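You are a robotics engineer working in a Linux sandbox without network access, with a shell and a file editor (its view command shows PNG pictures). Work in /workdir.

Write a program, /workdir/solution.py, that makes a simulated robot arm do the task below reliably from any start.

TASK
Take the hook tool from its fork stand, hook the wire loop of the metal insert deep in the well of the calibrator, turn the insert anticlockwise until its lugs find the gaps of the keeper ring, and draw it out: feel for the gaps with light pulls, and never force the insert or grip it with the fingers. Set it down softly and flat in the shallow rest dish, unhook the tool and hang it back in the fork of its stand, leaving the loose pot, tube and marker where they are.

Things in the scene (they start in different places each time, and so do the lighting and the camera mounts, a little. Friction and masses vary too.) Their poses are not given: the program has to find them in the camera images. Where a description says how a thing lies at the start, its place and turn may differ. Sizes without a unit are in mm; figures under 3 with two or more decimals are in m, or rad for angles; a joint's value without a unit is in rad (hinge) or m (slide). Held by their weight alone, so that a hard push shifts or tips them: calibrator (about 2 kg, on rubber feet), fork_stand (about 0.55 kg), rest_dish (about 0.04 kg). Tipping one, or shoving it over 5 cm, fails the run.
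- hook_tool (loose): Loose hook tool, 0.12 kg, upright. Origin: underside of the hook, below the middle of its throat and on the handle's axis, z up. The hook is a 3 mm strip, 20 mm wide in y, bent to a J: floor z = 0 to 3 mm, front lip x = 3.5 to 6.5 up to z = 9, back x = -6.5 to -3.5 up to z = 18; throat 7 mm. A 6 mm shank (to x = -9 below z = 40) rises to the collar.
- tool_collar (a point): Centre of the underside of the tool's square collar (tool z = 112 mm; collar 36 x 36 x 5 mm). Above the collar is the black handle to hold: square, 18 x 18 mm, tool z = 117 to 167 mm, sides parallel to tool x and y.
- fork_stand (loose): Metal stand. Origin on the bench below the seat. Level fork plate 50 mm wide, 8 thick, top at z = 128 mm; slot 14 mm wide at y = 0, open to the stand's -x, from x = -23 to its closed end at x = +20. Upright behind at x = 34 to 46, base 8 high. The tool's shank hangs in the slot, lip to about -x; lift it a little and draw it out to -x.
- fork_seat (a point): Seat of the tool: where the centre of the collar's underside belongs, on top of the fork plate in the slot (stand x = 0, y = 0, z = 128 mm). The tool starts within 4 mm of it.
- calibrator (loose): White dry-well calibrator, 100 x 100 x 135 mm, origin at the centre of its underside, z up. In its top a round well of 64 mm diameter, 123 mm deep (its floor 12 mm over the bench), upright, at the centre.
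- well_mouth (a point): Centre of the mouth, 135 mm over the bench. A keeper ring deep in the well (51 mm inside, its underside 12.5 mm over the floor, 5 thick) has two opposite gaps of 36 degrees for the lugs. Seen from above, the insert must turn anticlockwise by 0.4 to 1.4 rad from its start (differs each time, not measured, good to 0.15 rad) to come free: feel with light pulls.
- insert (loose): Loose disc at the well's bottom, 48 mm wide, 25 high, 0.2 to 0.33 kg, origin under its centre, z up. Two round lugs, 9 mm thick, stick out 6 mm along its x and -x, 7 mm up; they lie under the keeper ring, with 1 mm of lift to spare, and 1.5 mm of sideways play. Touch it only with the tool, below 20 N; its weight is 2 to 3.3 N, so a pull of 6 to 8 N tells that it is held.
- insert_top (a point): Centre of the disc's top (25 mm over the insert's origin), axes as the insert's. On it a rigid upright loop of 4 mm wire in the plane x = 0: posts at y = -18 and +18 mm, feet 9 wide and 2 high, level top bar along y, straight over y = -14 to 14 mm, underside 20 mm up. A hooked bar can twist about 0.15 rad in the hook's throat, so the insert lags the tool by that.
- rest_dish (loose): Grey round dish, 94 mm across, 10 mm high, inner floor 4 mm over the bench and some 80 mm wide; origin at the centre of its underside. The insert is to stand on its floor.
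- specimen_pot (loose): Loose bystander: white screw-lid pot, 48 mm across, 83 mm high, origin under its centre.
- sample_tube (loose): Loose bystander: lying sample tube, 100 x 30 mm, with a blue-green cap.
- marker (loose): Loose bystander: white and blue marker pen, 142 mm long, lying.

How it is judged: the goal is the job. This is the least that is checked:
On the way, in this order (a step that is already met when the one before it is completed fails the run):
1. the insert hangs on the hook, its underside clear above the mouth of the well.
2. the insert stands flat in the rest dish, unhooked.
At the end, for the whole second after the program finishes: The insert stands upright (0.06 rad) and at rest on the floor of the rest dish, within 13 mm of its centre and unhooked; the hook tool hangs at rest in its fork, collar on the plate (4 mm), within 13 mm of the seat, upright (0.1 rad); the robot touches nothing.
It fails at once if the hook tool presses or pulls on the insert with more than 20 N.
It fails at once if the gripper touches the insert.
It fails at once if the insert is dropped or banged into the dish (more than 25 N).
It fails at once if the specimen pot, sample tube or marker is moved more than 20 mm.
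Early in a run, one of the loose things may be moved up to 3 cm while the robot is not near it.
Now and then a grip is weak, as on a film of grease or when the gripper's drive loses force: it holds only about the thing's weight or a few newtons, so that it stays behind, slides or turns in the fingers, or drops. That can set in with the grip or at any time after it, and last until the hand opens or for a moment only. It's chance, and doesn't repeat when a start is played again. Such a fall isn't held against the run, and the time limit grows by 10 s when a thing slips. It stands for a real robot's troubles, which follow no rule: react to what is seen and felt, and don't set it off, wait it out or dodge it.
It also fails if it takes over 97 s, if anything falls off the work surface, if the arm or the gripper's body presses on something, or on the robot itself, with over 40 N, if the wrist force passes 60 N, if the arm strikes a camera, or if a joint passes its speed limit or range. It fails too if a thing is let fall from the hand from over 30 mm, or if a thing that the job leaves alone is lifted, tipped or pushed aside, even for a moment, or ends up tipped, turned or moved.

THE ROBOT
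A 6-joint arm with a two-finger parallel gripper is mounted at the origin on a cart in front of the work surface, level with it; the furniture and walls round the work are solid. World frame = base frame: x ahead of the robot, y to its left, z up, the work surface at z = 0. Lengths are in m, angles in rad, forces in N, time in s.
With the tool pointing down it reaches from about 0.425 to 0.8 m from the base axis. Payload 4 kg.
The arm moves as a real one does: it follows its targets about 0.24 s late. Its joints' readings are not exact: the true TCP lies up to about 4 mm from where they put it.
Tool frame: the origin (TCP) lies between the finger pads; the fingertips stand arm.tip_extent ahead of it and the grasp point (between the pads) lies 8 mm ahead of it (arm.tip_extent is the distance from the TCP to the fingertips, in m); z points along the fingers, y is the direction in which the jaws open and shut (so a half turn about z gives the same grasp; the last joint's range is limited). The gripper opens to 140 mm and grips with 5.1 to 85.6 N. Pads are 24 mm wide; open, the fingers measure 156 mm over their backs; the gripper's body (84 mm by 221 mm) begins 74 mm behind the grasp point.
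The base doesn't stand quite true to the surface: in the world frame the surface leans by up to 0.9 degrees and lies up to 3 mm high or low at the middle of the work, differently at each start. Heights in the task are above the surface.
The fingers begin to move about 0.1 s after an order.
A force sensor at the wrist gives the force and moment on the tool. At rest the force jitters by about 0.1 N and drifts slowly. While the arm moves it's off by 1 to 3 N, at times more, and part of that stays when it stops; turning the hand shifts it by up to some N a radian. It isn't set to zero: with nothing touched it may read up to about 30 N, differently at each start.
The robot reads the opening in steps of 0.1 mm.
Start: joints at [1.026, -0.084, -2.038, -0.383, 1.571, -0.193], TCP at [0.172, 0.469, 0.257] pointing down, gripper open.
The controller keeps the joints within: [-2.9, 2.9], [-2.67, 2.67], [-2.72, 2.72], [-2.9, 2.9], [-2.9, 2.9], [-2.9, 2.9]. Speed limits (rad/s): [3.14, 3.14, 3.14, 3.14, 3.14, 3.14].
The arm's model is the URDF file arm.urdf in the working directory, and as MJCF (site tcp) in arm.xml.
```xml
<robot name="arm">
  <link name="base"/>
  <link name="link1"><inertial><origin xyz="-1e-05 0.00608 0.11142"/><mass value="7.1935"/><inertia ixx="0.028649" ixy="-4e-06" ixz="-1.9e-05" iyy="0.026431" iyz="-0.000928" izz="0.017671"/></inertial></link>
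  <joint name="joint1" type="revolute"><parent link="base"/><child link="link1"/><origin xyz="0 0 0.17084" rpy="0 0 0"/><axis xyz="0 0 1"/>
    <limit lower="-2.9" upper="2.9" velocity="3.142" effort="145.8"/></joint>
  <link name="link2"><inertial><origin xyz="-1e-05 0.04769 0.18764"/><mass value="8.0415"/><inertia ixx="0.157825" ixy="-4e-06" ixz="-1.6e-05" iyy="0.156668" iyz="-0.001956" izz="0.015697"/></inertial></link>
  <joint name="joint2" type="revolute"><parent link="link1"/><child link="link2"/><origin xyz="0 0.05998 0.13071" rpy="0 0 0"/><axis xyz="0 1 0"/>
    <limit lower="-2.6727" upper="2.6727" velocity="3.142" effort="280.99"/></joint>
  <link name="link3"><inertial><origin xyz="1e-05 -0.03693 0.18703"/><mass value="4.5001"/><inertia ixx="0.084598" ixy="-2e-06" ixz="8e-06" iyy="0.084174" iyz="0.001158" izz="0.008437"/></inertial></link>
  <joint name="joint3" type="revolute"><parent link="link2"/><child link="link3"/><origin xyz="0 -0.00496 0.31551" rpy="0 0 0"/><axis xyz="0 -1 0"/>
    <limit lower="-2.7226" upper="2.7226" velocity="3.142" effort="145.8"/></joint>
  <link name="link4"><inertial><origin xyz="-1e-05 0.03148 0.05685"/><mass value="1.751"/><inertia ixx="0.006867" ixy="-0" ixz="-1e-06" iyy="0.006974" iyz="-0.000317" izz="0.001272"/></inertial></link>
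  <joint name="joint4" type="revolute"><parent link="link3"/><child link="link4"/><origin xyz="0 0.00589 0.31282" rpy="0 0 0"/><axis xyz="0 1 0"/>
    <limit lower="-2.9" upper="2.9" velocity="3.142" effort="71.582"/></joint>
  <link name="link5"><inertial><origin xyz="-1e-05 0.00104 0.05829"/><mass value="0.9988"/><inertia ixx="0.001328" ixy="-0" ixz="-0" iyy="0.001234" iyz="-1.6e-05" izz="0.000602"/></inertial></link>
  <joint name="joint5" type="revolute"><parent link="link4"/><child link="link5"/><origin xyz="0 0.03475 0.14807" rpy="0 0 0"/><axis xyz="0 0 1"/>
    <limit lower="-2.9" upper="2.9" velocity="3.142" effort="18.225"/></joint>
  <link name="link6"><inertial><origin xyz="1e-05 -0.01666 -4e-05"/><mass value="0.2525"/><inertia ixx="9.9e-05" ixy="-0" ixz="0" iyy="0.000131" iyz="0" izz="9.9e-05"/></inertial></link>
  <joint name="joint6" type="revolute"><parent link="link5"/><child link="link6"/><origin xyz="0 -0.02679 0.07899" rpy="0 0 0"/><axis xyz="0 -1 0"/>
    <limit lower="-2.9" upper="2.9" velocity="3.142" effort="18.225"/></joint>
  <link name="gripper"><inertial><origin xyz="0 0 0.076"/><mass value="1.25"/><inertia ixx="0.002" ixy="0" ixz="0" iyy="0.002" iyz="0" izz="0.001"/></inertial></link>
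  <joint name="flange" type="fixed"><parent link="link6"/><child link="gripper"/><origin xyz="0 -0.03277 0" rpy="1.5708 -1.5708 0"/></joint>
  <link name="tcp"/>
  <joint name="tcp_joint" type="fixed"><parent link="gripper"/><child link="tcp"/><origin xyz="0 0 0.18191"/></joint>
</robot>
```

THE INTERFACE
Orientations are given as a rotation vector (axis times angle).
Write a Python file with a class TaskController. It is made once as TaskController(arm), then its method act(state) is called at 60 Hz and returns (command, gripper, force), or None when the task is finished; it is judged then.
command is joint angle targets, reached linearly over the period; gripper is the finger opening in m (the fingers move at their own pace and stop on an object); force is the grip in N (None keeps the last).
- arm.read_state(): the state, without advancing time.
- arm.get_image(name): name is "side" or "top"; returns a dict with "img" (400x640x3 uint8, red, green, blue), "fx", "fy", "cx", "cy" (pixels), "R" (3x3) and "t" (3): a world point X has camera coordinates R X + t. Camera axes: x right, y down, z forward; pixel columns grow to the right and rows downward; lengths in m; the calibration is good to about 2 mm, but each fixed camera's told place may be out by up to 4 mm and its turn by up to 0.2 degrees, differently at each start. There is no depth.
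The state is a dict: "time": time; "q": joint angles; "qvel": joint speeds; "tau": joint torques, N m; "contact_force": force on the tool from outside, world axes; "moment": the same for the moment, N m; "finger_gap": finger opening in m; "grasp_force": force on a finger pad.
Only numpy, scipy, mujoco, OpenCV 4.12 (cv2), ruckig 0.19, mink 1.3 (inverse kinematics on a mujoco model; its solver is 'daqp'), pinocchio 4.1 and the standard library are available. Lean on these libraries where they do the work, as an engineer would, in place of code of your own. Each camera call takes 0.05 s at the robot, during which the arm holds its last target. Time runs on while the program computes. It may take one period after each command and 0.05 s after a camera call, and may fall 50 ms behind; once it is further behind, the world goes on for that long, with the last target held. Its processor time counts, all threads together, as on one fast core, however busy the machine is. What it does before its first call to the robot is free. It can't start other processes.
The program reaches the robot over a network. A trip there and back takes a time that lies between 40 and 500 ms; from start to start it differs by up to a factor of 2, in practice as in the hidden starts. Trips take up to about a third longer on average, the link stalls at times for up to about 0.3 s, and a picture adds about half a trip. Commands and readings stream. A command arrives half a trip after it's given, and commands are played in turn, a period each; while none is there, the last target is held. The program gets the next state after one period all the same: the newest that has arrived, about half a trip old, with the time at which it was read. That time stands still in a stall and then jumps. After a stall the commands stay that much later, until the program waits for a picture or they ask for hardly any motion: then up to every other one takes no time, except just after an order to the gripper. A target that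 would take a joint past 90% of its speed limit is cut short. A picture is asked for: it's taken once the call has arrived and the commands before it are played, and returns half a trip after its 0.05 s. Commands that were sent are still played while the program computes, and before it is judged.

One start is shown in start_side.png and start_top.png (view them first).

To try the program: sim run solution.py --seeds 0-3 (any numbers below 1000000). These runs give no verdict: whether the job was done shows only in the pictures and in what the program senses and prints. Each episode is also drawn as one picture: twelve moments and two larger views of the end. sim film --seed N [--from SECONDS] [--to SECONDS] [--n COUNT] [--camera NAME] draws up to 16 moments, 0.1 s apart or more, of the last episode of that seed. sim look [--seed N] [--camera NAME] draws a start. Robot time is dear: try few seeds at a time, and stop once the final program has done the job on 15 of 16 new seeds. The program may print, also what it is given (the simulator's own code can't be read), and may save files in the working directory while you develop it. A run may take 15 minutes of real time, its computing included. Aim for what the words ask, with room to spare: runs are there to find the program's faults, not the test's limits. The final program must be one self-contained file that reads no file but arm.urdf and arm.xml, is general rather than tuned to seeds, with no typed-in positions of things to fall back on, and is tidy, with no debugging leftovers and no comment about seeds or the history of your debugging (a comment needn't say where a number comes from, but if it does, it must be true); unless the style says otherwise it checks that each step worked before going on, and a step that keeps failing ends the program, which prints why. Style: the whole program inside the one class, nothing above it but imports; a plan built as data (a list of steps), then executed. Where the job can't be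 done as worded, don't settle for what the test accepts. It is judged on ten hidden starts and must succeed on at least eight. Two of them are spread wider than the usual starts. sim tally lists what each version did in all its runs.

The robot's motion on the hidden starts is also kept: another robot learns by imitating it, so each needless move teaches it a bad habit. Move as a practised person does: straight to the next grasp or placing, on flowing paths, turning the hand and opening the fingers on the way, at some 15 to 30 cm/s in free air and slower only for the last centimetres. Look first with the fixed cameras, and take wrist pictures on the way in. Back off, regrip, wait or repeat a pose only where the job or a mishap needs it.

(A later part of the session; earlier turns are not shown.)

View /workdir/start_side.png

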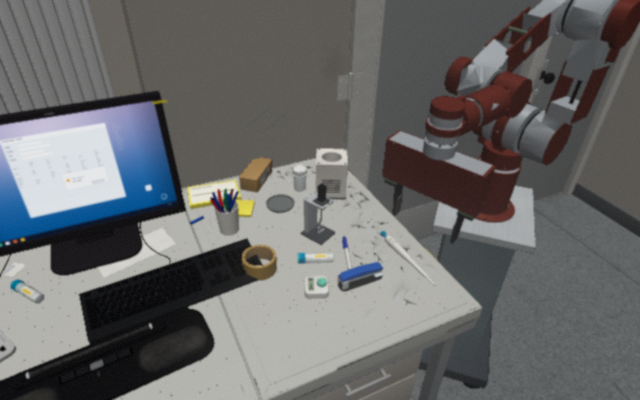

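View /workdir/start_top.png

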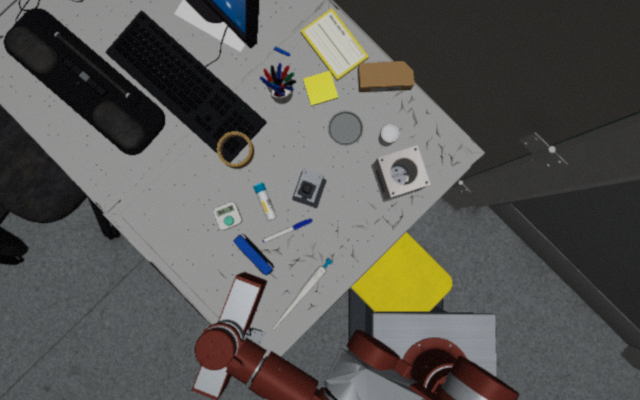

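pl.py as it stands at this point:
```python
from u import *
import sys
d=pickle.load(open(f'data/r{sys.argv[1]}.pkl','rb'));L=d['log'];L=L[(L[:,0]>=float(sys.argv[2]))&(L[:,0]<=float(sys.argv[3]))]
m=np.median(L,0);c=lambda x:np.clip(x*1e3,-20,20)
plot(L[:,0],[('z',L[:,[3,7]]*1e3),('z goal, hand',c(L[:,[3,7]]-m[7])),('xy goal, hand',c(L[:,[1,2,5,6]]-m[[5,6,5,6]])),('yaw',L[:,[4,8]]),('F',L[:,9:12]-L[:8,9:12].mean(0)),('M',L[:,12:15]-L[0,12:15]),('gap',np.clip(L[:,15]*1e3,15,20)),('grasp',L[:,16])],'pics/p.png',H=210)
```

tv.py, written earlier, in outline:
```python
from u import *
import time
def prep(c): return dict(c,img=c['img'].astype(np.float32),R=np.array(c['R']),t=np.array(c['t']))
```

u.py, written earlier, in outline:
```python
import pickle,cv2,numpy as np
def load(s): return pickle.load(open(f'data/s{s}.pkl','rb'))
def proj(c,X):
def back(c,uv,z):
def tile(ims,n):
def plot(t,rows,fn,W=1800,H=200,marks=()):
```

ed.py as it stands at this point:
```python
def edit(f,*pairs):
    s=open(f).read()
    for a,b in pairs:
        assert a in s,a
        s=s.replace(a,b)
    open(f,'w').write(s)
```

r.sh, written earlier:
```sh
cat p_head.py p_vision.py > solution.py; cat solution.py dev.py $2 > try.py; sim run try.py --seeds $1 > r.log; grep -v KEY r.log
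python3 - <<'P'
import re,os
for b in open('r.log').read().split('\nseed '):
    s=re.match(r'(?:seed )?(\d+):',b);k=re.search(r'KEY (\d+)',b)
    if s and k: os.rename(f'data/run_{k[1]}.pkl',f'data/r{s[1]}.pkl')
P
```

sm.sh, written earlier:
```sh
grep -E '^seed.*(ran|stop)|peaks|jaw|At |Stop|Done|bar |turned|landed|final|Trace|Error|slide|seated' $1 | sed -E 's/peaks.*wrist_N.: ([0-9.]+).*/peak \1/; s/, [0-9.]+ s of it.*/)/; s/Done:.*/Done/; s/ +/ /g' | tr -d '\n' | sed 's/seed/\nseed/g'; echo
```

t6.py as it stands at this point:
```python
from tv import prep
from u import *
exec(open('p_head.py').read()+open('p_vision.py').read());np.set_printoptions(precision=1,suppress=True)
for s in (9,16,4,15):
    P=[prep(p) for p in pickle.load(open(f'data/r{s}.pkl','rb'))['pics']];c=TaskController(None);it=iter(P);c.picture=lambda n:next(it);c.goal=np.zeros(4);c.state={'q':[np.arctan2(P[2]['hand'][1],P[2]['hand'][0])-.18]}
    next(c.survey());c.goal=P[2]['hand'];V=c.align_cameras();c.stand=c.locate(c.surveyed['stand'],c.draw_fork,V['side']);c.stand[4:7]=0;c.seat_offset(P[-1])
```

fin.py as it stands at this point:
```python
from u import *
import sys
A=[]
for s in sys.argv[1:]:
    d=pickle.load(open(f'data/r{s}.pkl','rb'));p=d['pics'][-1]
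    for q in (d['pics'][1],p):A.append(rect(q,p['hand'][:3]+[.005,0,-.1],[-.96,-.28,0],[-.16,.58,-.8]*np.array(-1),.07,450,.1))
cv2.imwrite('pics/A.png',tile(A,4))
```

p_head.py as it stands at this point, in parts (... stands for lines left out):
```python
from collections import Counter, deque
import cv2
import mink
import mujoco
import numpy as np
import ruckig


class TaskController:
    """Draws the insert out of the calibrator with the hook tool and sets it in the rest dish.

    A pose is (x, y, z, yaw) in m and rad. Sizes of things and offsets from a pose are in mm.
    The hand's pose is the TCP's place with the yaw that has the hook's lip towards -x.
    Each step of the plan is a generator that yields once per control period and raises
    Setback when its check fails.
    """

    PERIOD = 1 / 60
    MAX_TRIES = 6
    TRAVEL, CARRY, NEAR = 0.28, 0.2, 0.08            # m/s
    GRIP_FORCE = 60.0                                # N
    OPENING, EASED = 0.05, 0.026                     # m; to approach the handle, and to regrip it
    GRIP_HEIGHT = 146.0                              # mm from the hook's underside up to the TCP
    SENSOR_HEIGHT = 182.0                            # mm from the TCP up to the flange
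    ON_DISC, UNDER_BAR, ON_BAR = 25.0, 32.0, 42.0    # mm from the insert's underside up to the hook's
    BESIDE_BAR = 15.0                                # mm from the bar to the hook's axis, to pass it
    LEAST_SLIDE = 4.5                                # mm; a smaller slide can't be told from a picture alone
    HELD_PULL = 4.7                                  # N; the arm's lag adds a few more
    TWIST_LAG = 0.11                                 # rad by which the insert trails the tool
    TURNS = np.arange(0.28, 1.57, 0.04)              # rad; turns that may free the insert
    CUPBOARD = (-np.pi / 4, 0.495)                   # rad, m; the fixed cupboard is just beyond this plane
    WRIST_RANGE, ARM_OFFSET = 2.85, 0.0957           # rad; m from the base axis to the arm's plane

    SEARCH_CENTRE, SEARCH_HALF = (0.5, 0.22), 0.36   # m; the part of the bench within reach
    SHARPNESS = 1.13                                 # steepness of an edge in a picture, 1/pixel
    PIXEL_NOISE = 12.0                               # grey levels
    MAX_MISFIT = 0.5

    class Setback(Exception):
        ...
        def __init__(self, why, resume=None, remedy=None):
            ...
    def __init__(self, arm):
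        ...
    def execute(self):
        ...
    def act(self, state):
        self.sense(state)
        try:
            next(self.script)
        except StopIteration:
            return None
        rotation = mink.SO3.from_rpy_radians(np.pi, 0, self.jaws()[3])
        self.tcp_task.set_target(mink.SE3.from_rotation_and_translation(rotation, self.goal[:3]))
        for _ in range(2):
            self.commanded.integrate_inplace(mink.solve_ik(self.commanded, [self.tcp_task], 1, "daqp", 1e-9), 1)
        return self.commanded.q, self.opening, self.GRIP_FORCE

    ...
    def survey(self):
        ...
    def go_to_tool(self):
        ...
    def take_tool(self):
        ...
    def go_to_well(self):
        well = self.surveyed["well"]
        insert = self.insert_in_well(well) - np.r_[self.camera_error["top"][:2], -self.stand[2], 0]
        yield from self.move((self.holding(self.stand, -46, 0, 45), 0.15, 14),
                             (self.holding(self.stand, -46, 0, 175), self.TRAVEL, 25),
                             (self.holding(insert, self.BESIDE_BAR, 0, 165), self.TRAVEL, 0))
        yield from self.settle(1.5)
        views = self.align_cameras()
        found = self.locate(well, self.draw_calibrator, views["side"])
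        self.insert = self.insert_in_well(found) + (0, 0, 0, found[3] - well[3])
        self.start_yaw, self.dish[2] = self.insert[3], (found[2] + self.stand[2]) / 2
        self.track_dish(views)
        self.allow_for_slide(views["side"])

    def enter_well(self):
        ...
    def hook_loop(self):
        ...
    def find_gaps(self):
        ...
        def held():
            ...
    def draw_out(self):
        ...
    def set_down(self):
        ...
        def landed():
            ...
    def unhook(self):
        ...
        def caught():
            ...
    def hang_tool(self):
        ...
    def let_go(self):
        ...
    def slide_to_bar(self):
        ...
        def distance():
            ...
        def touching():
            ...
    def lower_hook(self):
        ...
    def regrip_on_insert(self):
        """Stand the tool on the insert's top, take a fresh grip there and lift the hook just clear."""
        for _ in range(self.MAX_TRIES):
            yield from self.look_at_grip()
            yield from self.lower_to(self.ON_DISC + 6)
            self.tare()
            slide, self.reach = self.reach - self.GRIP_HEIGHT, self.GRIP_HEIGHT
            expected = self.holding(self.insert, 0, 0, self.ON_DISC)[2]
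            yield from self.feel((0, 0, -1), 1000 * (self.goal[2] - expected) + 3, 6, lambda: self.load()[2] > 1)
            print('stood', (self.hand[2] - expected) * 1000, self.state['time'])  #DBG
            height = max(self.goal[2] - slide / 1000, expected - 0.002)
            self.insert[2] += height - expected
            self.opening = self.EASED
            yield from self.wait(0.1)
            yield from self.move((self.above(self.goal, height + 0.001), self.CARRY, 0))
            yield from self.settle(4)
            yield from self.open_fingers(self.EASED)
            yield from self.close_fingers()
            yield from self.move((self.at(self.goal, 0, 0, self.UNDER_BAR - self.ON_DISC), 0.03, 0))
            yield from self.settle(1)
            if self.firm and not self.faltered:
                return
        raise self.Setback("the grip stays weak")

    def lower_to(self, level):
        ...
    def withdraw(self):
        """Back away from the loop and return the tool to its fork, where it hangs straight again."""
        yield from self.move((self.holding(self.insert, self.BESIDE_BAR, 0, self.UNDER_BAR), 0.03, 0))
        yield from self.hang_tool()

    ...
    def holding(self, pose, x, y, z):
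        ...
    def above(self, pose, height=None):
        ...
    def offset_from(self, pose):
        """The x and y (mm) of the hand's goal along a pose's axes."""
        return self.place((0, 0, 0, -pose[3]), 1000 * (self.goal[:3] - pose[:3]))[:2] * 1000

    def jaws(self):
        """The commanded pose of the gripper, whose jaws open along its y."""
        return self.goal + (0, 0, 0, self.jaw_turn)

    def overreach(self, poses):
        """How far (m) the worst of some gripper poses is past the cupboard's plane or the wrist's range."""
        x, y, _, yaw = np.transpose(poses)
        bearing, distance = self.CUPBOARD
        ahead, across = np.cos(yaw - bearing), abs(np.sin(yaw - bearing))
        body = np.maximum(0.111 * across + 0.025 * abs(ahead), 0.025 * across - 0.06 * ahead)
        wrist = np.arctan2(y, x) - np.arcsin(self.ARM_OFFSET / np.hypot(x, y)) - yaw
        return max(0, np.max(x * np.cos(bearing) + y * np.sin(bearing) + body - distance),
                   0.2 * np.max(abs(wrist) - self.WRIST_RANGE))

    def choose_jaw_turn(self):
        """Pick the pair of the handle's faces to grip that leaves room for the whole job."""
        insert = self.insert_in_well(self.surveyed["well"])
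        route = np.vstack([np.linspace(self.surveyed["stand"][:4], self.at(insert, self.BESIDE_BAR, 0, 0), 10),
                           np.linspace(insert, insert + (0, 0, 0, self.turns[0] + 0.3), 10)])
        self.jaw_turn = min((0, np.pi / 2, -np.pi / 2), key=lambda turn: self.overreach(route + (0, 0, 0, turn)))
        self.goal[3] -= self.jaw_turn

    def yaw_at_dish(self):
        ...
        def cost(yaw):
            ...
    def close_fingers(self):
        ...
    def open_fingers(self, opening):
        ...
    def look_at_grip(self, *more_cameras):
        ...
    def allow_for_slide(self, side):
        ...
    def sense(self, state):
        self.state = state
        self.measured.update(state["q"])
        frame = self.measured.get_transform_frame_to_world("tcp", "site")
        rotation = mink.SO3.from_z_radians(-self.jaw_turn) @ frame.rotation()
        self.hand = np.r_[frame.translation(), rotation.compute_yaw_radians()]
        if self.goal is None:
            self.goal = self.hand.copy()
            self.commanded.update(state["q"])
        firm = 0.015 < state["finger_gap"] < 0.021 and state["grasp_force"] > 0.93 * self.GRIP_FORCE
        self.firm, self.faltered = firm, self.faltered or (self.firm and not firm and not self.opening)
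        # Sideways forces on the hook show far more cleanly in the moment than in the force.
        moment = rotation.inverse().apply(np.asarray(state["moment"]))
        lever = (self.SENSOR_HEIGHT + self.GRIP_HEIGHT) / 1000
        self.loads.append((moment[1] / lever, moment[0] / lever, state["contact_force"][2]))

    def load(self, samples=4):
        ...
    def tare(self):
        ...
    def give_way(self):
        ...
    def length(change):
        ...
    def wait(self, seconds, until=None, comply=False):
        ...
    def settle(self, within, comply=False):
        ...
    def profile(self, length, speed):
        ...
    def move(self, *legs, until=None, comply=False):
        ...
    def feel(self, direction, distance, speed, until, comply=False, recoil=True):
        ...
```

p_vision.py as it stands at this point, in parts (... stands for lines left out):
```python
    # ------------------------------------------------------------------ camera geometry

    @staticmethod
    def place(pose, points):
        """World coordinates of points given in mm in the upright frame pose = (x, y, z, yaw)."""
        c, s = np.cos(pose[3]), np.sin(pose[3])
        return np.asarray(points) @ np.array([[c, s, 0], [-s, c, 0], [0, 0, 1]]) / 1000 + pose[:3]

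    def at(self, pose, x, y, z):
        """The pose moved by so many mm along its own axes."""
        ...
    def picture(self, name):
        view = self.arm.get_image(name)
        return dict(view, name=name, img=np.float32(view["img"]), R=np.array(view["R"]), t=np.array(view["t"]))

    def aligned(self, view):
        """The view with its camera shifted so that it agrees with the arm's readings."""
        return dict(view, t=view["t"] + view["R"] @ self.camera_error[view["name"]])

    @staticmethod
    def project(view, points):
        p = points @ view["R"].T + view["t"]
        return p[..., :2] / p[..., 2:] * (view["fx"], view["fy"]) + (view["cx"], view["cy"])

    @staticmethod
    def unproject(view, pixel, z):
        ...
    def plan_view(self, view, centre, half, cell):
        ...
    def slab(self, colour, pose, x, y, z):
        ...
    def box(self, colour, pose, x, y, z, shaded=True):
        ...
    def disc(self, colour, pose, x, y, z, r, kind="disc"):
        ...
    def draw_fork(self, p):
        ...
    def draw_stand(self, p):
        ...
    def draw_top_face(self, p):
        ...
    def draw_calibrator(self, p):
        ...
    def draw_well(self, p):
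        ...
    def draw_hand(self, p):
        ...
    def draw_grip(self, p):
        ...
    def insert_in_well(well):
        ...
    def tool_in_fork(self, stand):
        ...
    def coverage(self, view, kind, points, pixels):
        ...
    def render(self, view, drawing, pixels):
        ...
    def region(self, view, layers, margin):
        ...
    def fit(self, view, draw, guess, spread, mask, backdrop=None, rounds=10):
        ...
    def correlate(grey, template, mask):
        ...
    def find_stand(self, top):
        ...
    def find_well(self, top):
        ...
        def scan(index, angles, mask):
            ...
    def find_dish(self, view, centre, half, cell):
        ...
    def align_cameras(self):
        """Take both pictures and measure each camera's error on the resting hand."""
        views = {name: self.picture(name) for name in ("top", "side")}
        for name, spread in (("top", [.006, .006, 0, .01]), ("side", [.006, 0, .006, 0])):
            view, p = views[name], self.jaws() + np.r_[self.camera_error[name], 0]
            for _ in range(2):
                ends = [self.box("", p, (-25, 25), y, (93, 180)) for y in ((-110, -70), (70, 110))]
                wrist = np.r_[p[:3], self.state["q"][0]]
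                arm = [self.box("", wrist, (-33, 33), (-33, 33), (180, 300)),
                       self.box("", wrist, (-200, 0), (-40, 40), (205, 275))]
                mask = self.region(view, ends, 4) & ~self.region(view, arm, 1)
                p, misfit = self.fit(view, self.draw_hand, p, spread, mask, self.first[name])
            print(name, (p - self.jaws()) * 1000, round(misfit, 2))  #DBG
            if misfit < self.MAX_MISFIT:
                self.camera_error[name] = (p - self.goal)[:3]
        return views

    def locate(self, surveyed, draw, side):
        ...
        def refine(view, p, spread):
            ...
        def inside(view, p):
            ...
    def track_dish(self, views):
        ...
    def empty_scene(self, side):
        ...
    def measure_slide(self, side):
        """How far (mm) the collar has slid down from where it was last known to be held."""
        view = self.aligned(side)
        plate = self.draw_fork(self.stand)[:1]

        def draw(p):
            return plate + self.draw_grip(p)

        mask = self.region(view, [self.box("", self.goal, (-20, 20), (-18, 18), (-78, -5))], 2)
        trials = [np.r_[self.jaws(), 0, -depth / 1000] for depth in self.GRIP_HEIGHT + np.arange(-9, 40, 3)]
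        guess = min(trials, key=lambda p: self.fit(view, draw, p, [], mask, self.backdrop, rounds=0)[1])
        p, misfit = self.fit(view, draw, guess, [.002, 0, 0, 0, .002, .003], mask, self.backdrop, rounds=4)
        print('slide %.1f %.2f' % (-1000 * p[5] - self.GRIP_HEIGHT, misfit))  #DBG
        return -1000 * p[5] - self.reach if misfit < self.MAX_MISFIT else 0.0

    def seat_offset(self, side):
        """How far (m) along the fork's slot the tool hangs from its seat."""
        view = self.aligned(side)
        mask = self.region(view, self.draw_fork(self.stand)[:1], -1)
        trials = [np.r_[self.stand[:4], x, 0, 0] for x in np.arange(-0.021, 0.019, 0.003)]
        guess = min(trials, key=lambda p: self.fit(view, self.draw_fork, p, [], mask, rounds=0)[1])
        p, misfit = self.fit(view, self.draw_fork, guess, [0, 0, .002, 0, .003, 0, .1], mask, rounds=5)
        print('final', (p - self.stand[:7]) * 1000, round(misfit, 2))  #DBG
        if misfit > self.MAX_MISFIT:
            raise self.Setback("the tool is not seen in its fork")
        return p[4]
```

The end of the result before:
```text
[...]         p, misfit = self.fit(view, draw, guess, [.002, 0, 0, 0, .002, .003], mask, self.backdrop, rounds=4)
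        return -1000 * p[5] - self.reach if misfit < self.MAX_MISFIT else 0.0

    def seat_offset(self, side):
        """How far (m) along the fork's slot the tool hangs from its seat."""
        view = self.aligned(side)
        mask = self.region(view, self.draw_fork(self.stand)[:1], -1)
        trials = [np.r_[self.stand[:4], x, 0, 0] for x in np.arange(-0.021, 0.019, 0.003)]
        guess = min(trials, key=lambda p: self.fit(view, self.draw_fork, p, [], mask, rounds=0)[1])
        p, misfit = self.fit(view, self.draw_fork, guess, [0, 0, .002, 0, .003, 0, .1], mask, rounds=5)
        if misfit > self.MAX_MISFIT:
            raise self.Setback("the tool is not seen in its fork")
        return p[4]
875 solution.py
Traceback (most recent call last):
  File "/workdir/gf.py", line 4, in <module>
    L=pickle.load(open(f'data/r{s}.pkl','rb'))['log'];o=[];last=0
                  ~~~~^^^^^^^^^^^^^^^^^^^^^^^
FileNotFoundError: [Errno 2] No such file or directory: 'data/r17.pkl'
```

```bash
cd /workdir; printf '\nTaskController.MAX_TRIES=1;TaskController.LEAST_SLIDE=7\n' > inj4.py; sh r.sh 17 inj4.py; python3 pl.py 17 8 17; cat > t8.py <<'E'
from tv import show,prep
from u import *
import sys
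np.set_printoptions(precision=2,suppress=True,linewidth=200)
exec(open('p_head.py').read()+open('p_vision.py').read());A=[]
for s in sys.argv[1:]:
    P=[prep(p) for p in pickle.load(open(f'data/r{s}.pkl','rb'))['pics']];c=TaskController(None);c.goal=np.zeros(4);F=[];f0=c.fit
    def fit(view,draw,g,sp,m,bd=None,rounds=10):
        r=f0(view,draw,g,sp,m,bd,rounds)
        if rounds:F.append(show(view,draw,r[0],m,bd,300))
        return r
    c.fit=fit
    def use(i):
        it=iter(P[i:]);c.picture=lambda n:next(it);c.goal=h=P[i]['hand'].copy();c.state={'q':[np.arctan2(h[1],h[0])-np.arcsin(.0957/np.hypot(*h[:2]))]}
    use(0);next(c.survey());A.append(F[-1]);print(c.surveyed['well'][4:6]*1e3,c.surveyed['stand'][4:]*1e3)
    use(2);V=c.align_cameras();A+=[F[-3],F[-1]];c.stand=c.locate(c.surveyed['stand'],c.draw_fork,V['side']);A.append(F[-3]);c.backdrop=c.empty_scene(V['side'])
    use(4);c.measure_slide(P[4]);A.append(F[-1]);i=[i for i,p in enumerate(P) if p['name']=='top'][2]
    use(i);V=c.align_cameras();A+=[F[-3],F[-1]];c.locate(c.surveyed['well'],c.draw_calibrator,V['side']);A.append(F[-3]);c.measure_slide(V['side']);A.append(F[-1])
cv2.imwrite('pics/A.png',tile(A,3))
E
python3 t8.py 17 | head -3
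```

View /workdir/pics/p.png

View /workdir/pics/A.png

```text
seed 17: ran (15.89 s, 0.73 s of it while the program computed)
  peaks (forces smoothed over 0.04 s; joint_speed as a share of its limit): {'wrist_N': 11.04, 'joint_speed': 0.29}
  printed:
    == 0.0 survey
    [0.11 0.08 0.99] [0.42 0.15] [ 0.63  0.08 -0.09 -0.06] [0.59 0.32] [0.64 0.6  0.68] jaw 1.5707963267948966
    == 1.0 go to the tool
    top [-4.76  2.38  0.   -3.15] 0.08
    side [-3.1   0.    3.74  0.  ] 0.09
    locate [425.52 145.99   0.98  57.27] [-1.51 -0.12  0.  ] moved [ 0.03 -0.31 -0.   34.97]
    dish top [-0.1  -0.01  0.  ] 1.0
    == 3.5 take the tool
    dish side [ -1.22 -15.85   0.  ] 1.0
    slide 2.6 0.11
    == 6.2 go to the well
    top [-4.16  3.35  0.   -0.44] 0.07
    side [-2.71  0.    2.84  0.  ] 0.11
    locate [638.99  71.86  -0.14 -93.95] [-0.53  0.03  0.  ] moved [-0.02 -0.09 -0.   -6.78]
    dish top [  0.41 -16.66   0.  ] 0.99
    slide 3.1 0.19
    == 10.5 enter the well
    == 14.1 hook the loop
    Stopped at 'hook the loop': the hook did not meet the bar.
seed 17 drawn, picture: /workdir/pics/film_57_17.png
1 run
[0.11 0.08 0.99] [0.42 0.15] [ 0.63  0.08 -0.09 -0.06] [0.59 0.32] [0.64 0.6  0.68] jaw 1.5707963267948966
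[0.33 0.64] [   0.12   -1.28 -146.78    0.47    0.66]
top [-3.97  1.36  0.   -2.86] 0.08
```

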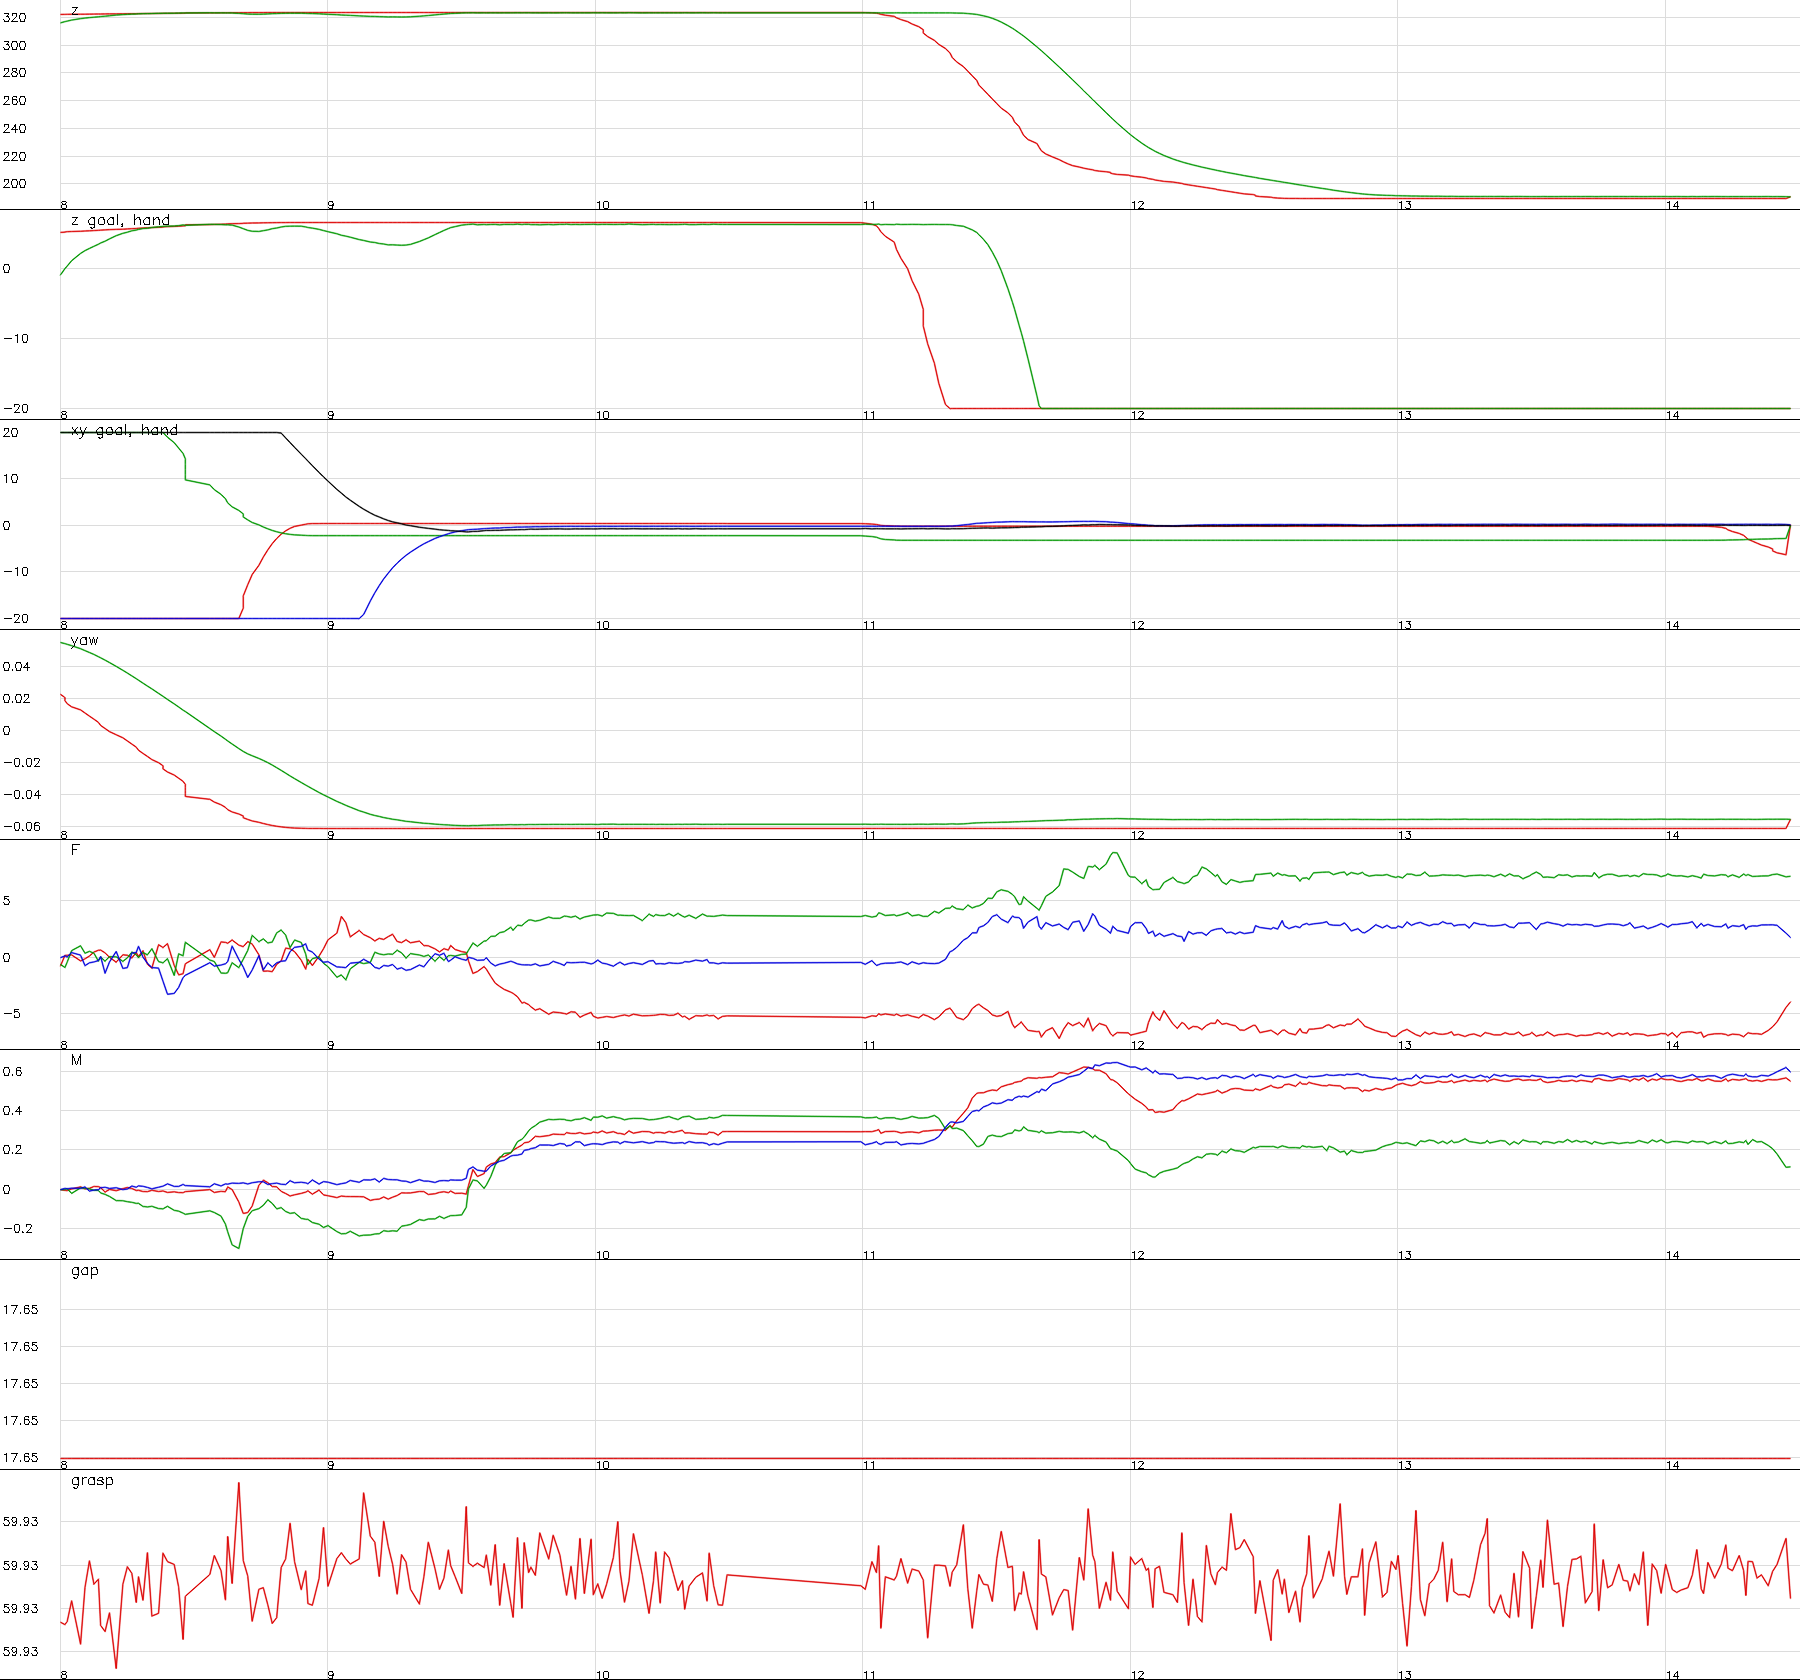

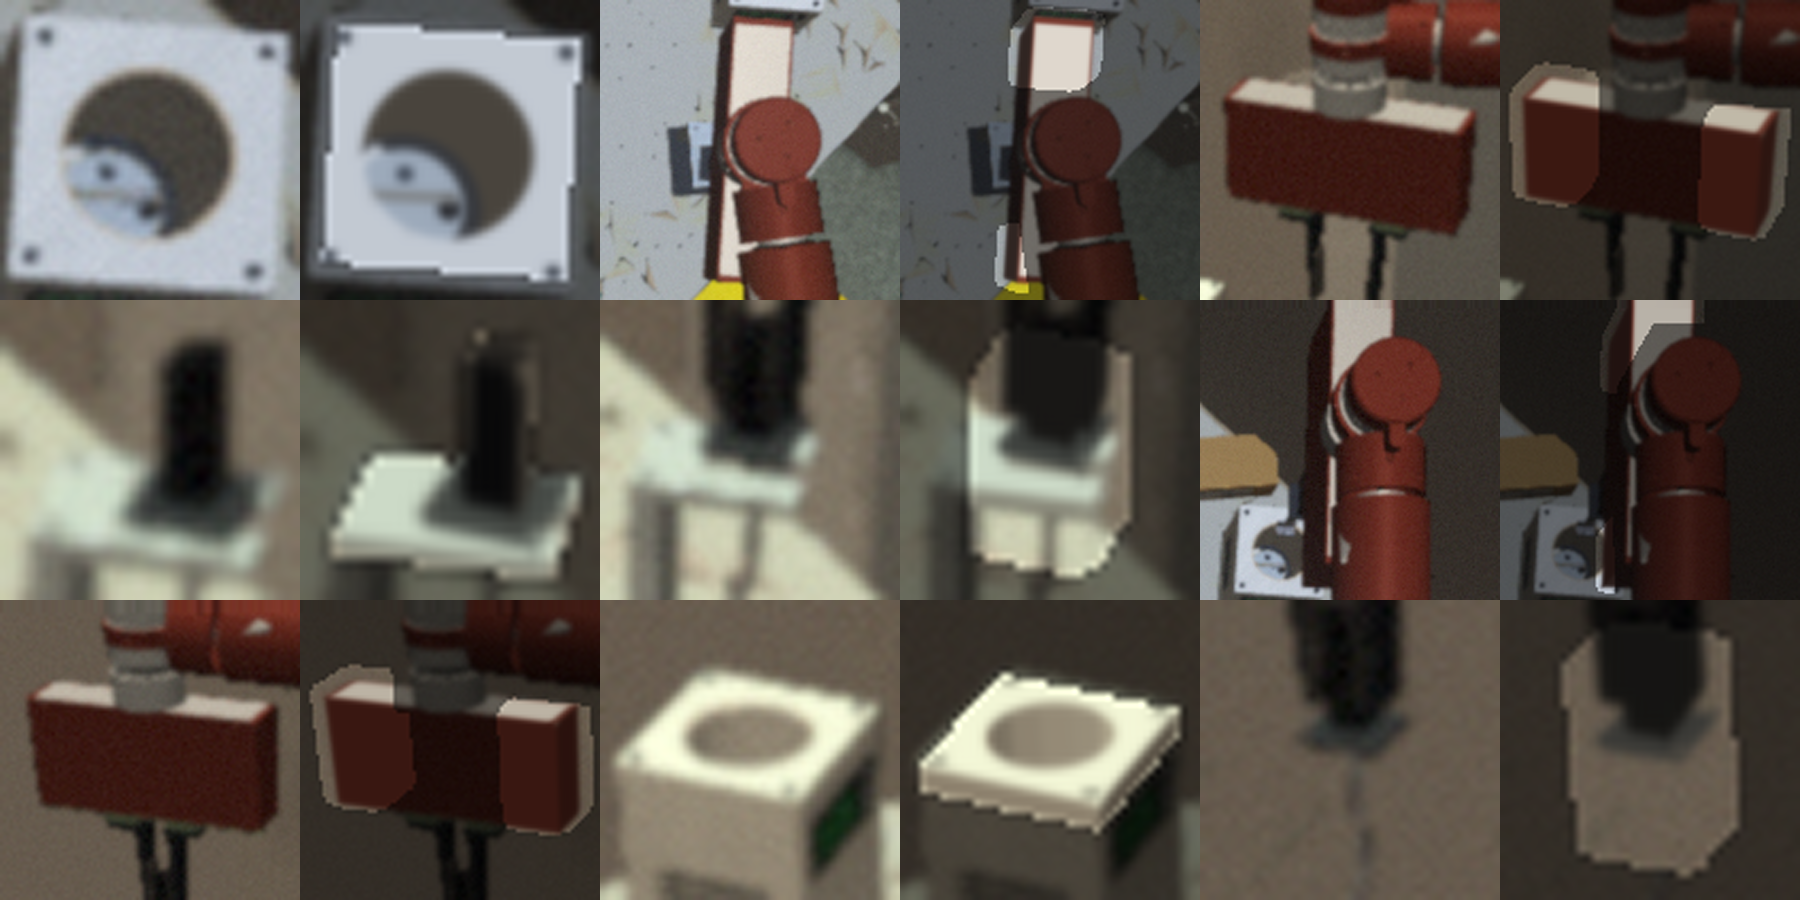

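```bash
cd /workdir; python3 - <<'E'
from ed import edit
s=open('p_head.py').read()
a=s.index('    def overreach');b=s.index("    def choose_jaw_turn")
edit('p_head.py',(s[a:b],'''    def past_cupboard(self, poses):
        """How far (m) the body of an upright gripper gets past the cupboard's plane at some poses."""
        x, y, _, yaw = np.transpose(poses)
        bearing, distance = self.CUPBOARD
        ahead, across = np.cos(yaw - bearing), abs(np.sin(yaw - bearing))
        body = np.maximum(0.111 * across + 0.025 * abs(ahead), 0.025 * across - 0.06 * ahead)
        return max(0, np.max(x * np.cos(bearing) + y * np.sin(bearing) + body - distance))

    def overreach(self, poses):
        """The same, but 1 m more if a pose is beyond the range of the last joint."""
        x, y, _, yaw = np.transpose(poses)
        wrist = np.arctan2(y, x) - np.arcsin(self.ARM_OFFSET / np.hypot(x, y)) - yaw
        return self.past_cupboard(poses) + (abs(wrist).max() > self.WRIST_RANGE)

    def lean(self):
        """The tilt about the hook, mostly none, that keeps the gripper's body off the cupboard."""
        bearing = self.CUPBOARD[0]
        angle = min(self.past_cupboard([self.jaws()]), self.MAX_LEAN) / ((self.GRIP_HEIGHT + 66) / 1000)
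        tilt = mink.SO3.exp(angle * np.array([np.sin(bearing), -np.cos(bearing), 0]))
        hook = self.place(self.goal, (0, 0, -self.GRIP_HEIGHT))
        return mink.SE3.from_rotation_and_translation(tilt, hook - tilt.apply(hook))

'''),
("    WRIST_RANGE,","    MAX_LEAN = 0.028                                 # m by which the gripper's body may lean away from it\n    WRIST_RANGE,"),
("self.tcp_task.set_target(mink","self.tcp_task.set_target(self.lean() @ mink"),
("        self.hand = np.r_[frame.translation(), rotation.compute_yaw_radians()]","        shaft = np.array([0, 0, self.GRIP_HEIGHT / 1000])\n        self.hand = np.r_[frame.apply(shaft) + shaft, rotation.compute_yaw_radians()]"),
("< 0.008]","< self.MAX_LEAN + 0.01]"),
("        self.jaw_turn = min((0, np.pi / 2, -np.pi / 2), key=lambda turn: self.overreach(route + (0, 0, 0, turn)))","        self.jaw_turn = min((0, np.pi / 2, -np.pi / 2),\n                            key=lambda turn: round(self.overreach(route + (0, 0, 0, turn)), 4) + 0.004 * abs(turn))"),
("LEAST_SLIDE = 4.5","LEAST_SLIDE = 6.5"),
("The hand's pose is the TCP's place with the yaw that has the hook's lip towards -x.","The hand's pose is the TCP's place, before any lean, and the yaw that has the hook's lip towards -x."),
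('''        well = self.surveyed["well"]
        insert = self.insert_in_well(well) - np.r_[self.camera_error["top"][:2], -self.stand[2], 0]''','''        well = self.surveyed["well"]
        turned = 0 if self.insert is None else self.insert[3] - self.start_yaw
        insert = self.insert_in_well(well) + np.r_[-self.camera_error["top"][:2], self.stand[2], turned]'''),
("found[3] - well[3])","found[3] - well[3] + turned)"),("= self.insert[3], (found","= self.insert[3] - turned, (found"),
('''just clear."""
''','''just clear."""
        if self.past_cupboard([self.jaws()]) > 0.008 and np.linalg.norm(self.insert[:2] - self.dish[:2]) > 0.05:
            raise self.Setback("the tool leans too much to stand by itself", "take the tool", self.withdraw)
'''),
('''straight again."""
''','''straight again."""
        yield from self.lower_to(self.UNDER_BAR)
'''),
)
edit('p_vision.py',('''    @staticmethod
    def project''','''    def uprighted(self, view):
        """The view with its camera tilted so that the leaning hand counts as upright."""
        lean = self.lean()
        return dict(view, R=view["R"] @ lean.rotation().as_matrix(), t=view["t"] + view["R"] @ lean.translation())

    @staticmethod
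    def project'''),("view, p = views[name], self","view, p = self.uprighted(views[name]), self"),
('''        view = self.aligned(side)
        plate = self.draw_fork(self.stand)[:1]''','''        view = self.uprighted(self.aligned(side))
        plate = self.draw_fork(self.stand)[:1] if np.linalg.norm(self.offset_from(self.stand)) < 60 else []'''))
E
cat > inj5.py <<'E'

TaskController.CUPBOARD=(-np.pi/4,.488)
E
sh r.sh 17,102,9 > o.log 2>&1; sh sm.sh o.log; grep -E '^    (top|side)' o.log;  python3 pl.py 17 8 28
```

View /workdir/pics/p.png

```text

seed 17: ran (37.81 s) peak 5.33 [0.11 0.08 0.99] [0.42 0.15] [ 0.63 0.08 -0.09 -0.06] [0.59 0.32] [0.64 0.6 0.68] jaw 0 slide 1.9 0.12 slide 2.1 0.17 bar x [ 0.64 -0.05 -0.03 0.03] bar z [-0.63 -0.02 1.8 -0.06] turned 0.64 [0.5 0.96 0.19] slide -0.3 0.11 slide 0.2 0.12 landed [0.85 0.42 3.3 0.06] seated [ 0.41 0.02 0.36 -0.08] final [ 0. 0. 0.5 0. -0.34 0. 54.52] 0.12 Done
seed 102: ran (37.12 s) peak 4.51 [0.11 0.12 1. ] [0.46 0.19] [ 0.56 0.01 -0.14 -0.15] [0.51 0.4 ] [1.04 1. 1.08] jaw 0 slide 1.7 0.10 slide 2.3 0.23 bar x [ 0.34 -0.05 0.13 -0.07] bar z [-0.49 0.07 0.86 -0.06] turned 1.04 [-0.26 0.05 -0.11] slide 0.3 0.09 slide 0.4 0.22 landed [0.61 0.36 3.13 0.03] seated [0.49 0.13 0.38 0.05] final [ 0. 0. 0.49 0. -0.99 0. -16.97] 0.14 Done
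seed 9: ran (38.03 s) peak 6.12 [0.08 0.08 0.89] [0.41 0.32] [0.66 0.09 0.19 0.18] [0.54 0.28] [0.56 0.52 0.6 ] jaw 1.5707963267948966 slide 0.2 0.10 slide 0.2 0.18 bar x [2.37 0.46 0.04 0. ] bar z [-0.58 -0.03 1.1 0. ] turned 0.56 [ 0.07 -0.09 0.34] slide -0.5 0.10 slide -2.1 0.14 landed [ 0.83 0.44 -0.22 0.09] seated [ 0.35 0.21 0.27 -0.01] final [ 0. 0. 1.56 0. -3.26 0. 33.52] 0.15 Done
    top [-4.53  2.7   0.   -2.41] 0.18
    side [-3.76  0.    3.77  0.  ] 0.15
    top [-4.51  2.17  0.   -4.14] 0.12
    side [-3.16  0.    3.61  0.  ] 0.13
    top [ 2.49  3.23  0.   -1.3 ] 0.27
    side [-0.88  0.    3.67  0.  ] 0.17
    top [ 3.33  2.96  0.   -1.49] 0.11
    side [-0.95  0.    3.29  0.  ] 0.14
    top [ 2.46  1.77  0.   -5.07] 0.14
    side [ 1.68  0.   -5.93  0.  ] 0.1
    top [ 2.83  1.76  0.   -5.31] 0.04
    side [ 3.59  0.   -7.1   0.  ] 0.09
```

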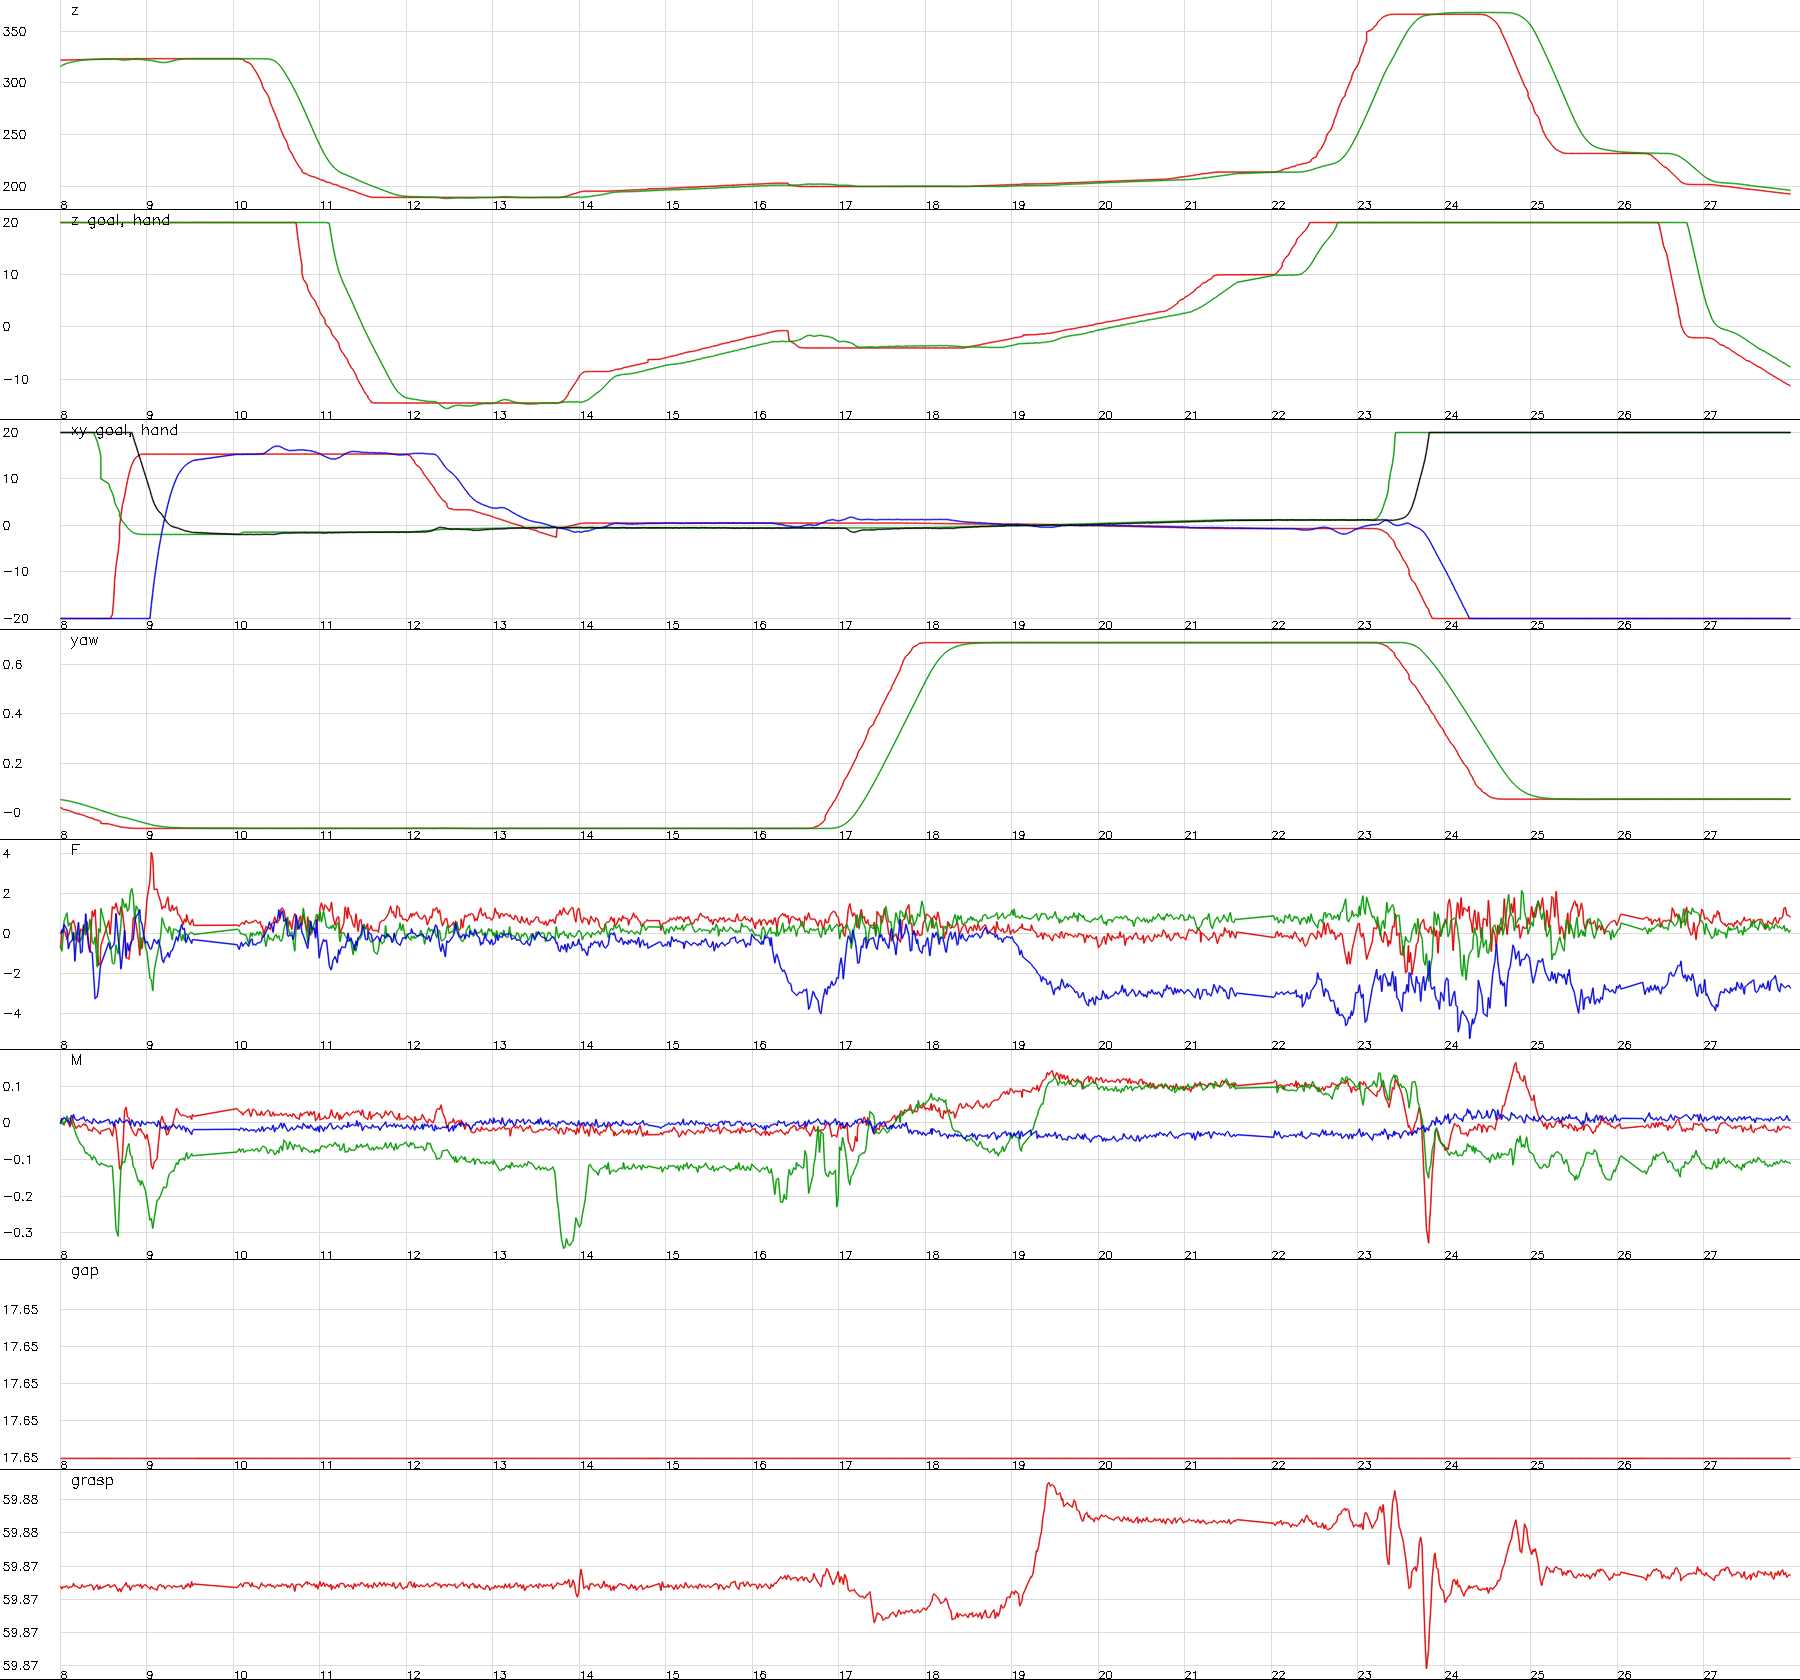

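```bash
cd /workdir; python3 - <<'E'
from ed import edit
edit('p_head.py',('''        moment = rotation.inverse().apply(np.asarray(state["moment"]))''','''        sag = np.cross(frame.rotation().as_matrix()[:, 2], (0, 0, -self.HAND_MOMENT))
        moment = (frame.rotation() @ mink.SO3.from_z_radians(self.jaw_turn)).inverse().apply(state["moment"] - sag)'''),
('''        rotation = mink.SO3.from_z_radians(-self.jaw_turn) @ frame.rotation()
''',''),("rotation.compute_yaw_radians()]","frame.rotation().compute_yaw_radians() - self.jaw_turn]\n        self.hand[3] = (self.hand[3] + np.pi) % (2 * np.pi) - np.pi"),
("    ON_DISC, UNDER_BAR","    HAND_MOMENT = 1.2                                # N m; weight of gripper and tool times its arm at the flange\n    ON_DISC, UNDER_BAR"))
E
python3 - <<'E'
from u import *
L=pickle.load(open('data/r9.pkl','rb'))['log'];L=L[(L[:,0]>12)&(L[:,0]<15)];M=L[:,12:15]-L[0,12:15];i=np.abs(M).max(1).argmax();print(L[i,0],M[i],L[i,9:12]-L[0,9:12])
E
sh r.sh 9,105 > o.log 2>&1; sh sm.sh o.log
```

```text
13.725 [ 0.07369346 -0.37382247  0.00447049] [ 1.09677825  0.55441862 -0.46198632]

seed 9: ran (38.18 s) peak 6.13 [0.08 0.08 0.89] [0.41 0.32] [0.66 0.09 0.19 0.18] [0.54 0.28] [0.56 0.52 0.6 ] jaw 1.5707963267948966 slide 0.2 0.10 slide -0.1 0.18 bar x [2.37 0.41 0.1 0.02] bar z [-0.53 -0.04 1.11 -0.03] turned 0.56 [ 0.09 -0.09 0.33] slide -0.6 0.10 slide -1.0 0.14 landed [ 0.92 0.37 -0.22 -0.02] seated [0.3 0.17 0.29 0.07] final [ 0. 0. 1.63 0. -3.29 0. 30.18] 0.15 Done
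seed 105: ran (37.18 s) peak 5.65 [0.08 0.08 0.93] [0.43 0.21] [0.65 0.11 0. 0.05] [0.61 0.27] [0.64 0.68 0.6 ] jaw 0 slide 0.7 0.10 slide -0.8 0.20 bar x [ 1.34 0.04 0.1 -0.07] bar z [-0.56 -0.03 1.7 0.02] turned 0.64 [0.1 0.05 0.5 ] slide -0.7 0.11 slide 0.4 0.15 landed [0.72 0.34 0.17 0.11] seated [0.37 0.12 0.3 0.01] final [ 0. 0. 0.23 0. -1.11 0. 16.1 ] 0.14 Done
```

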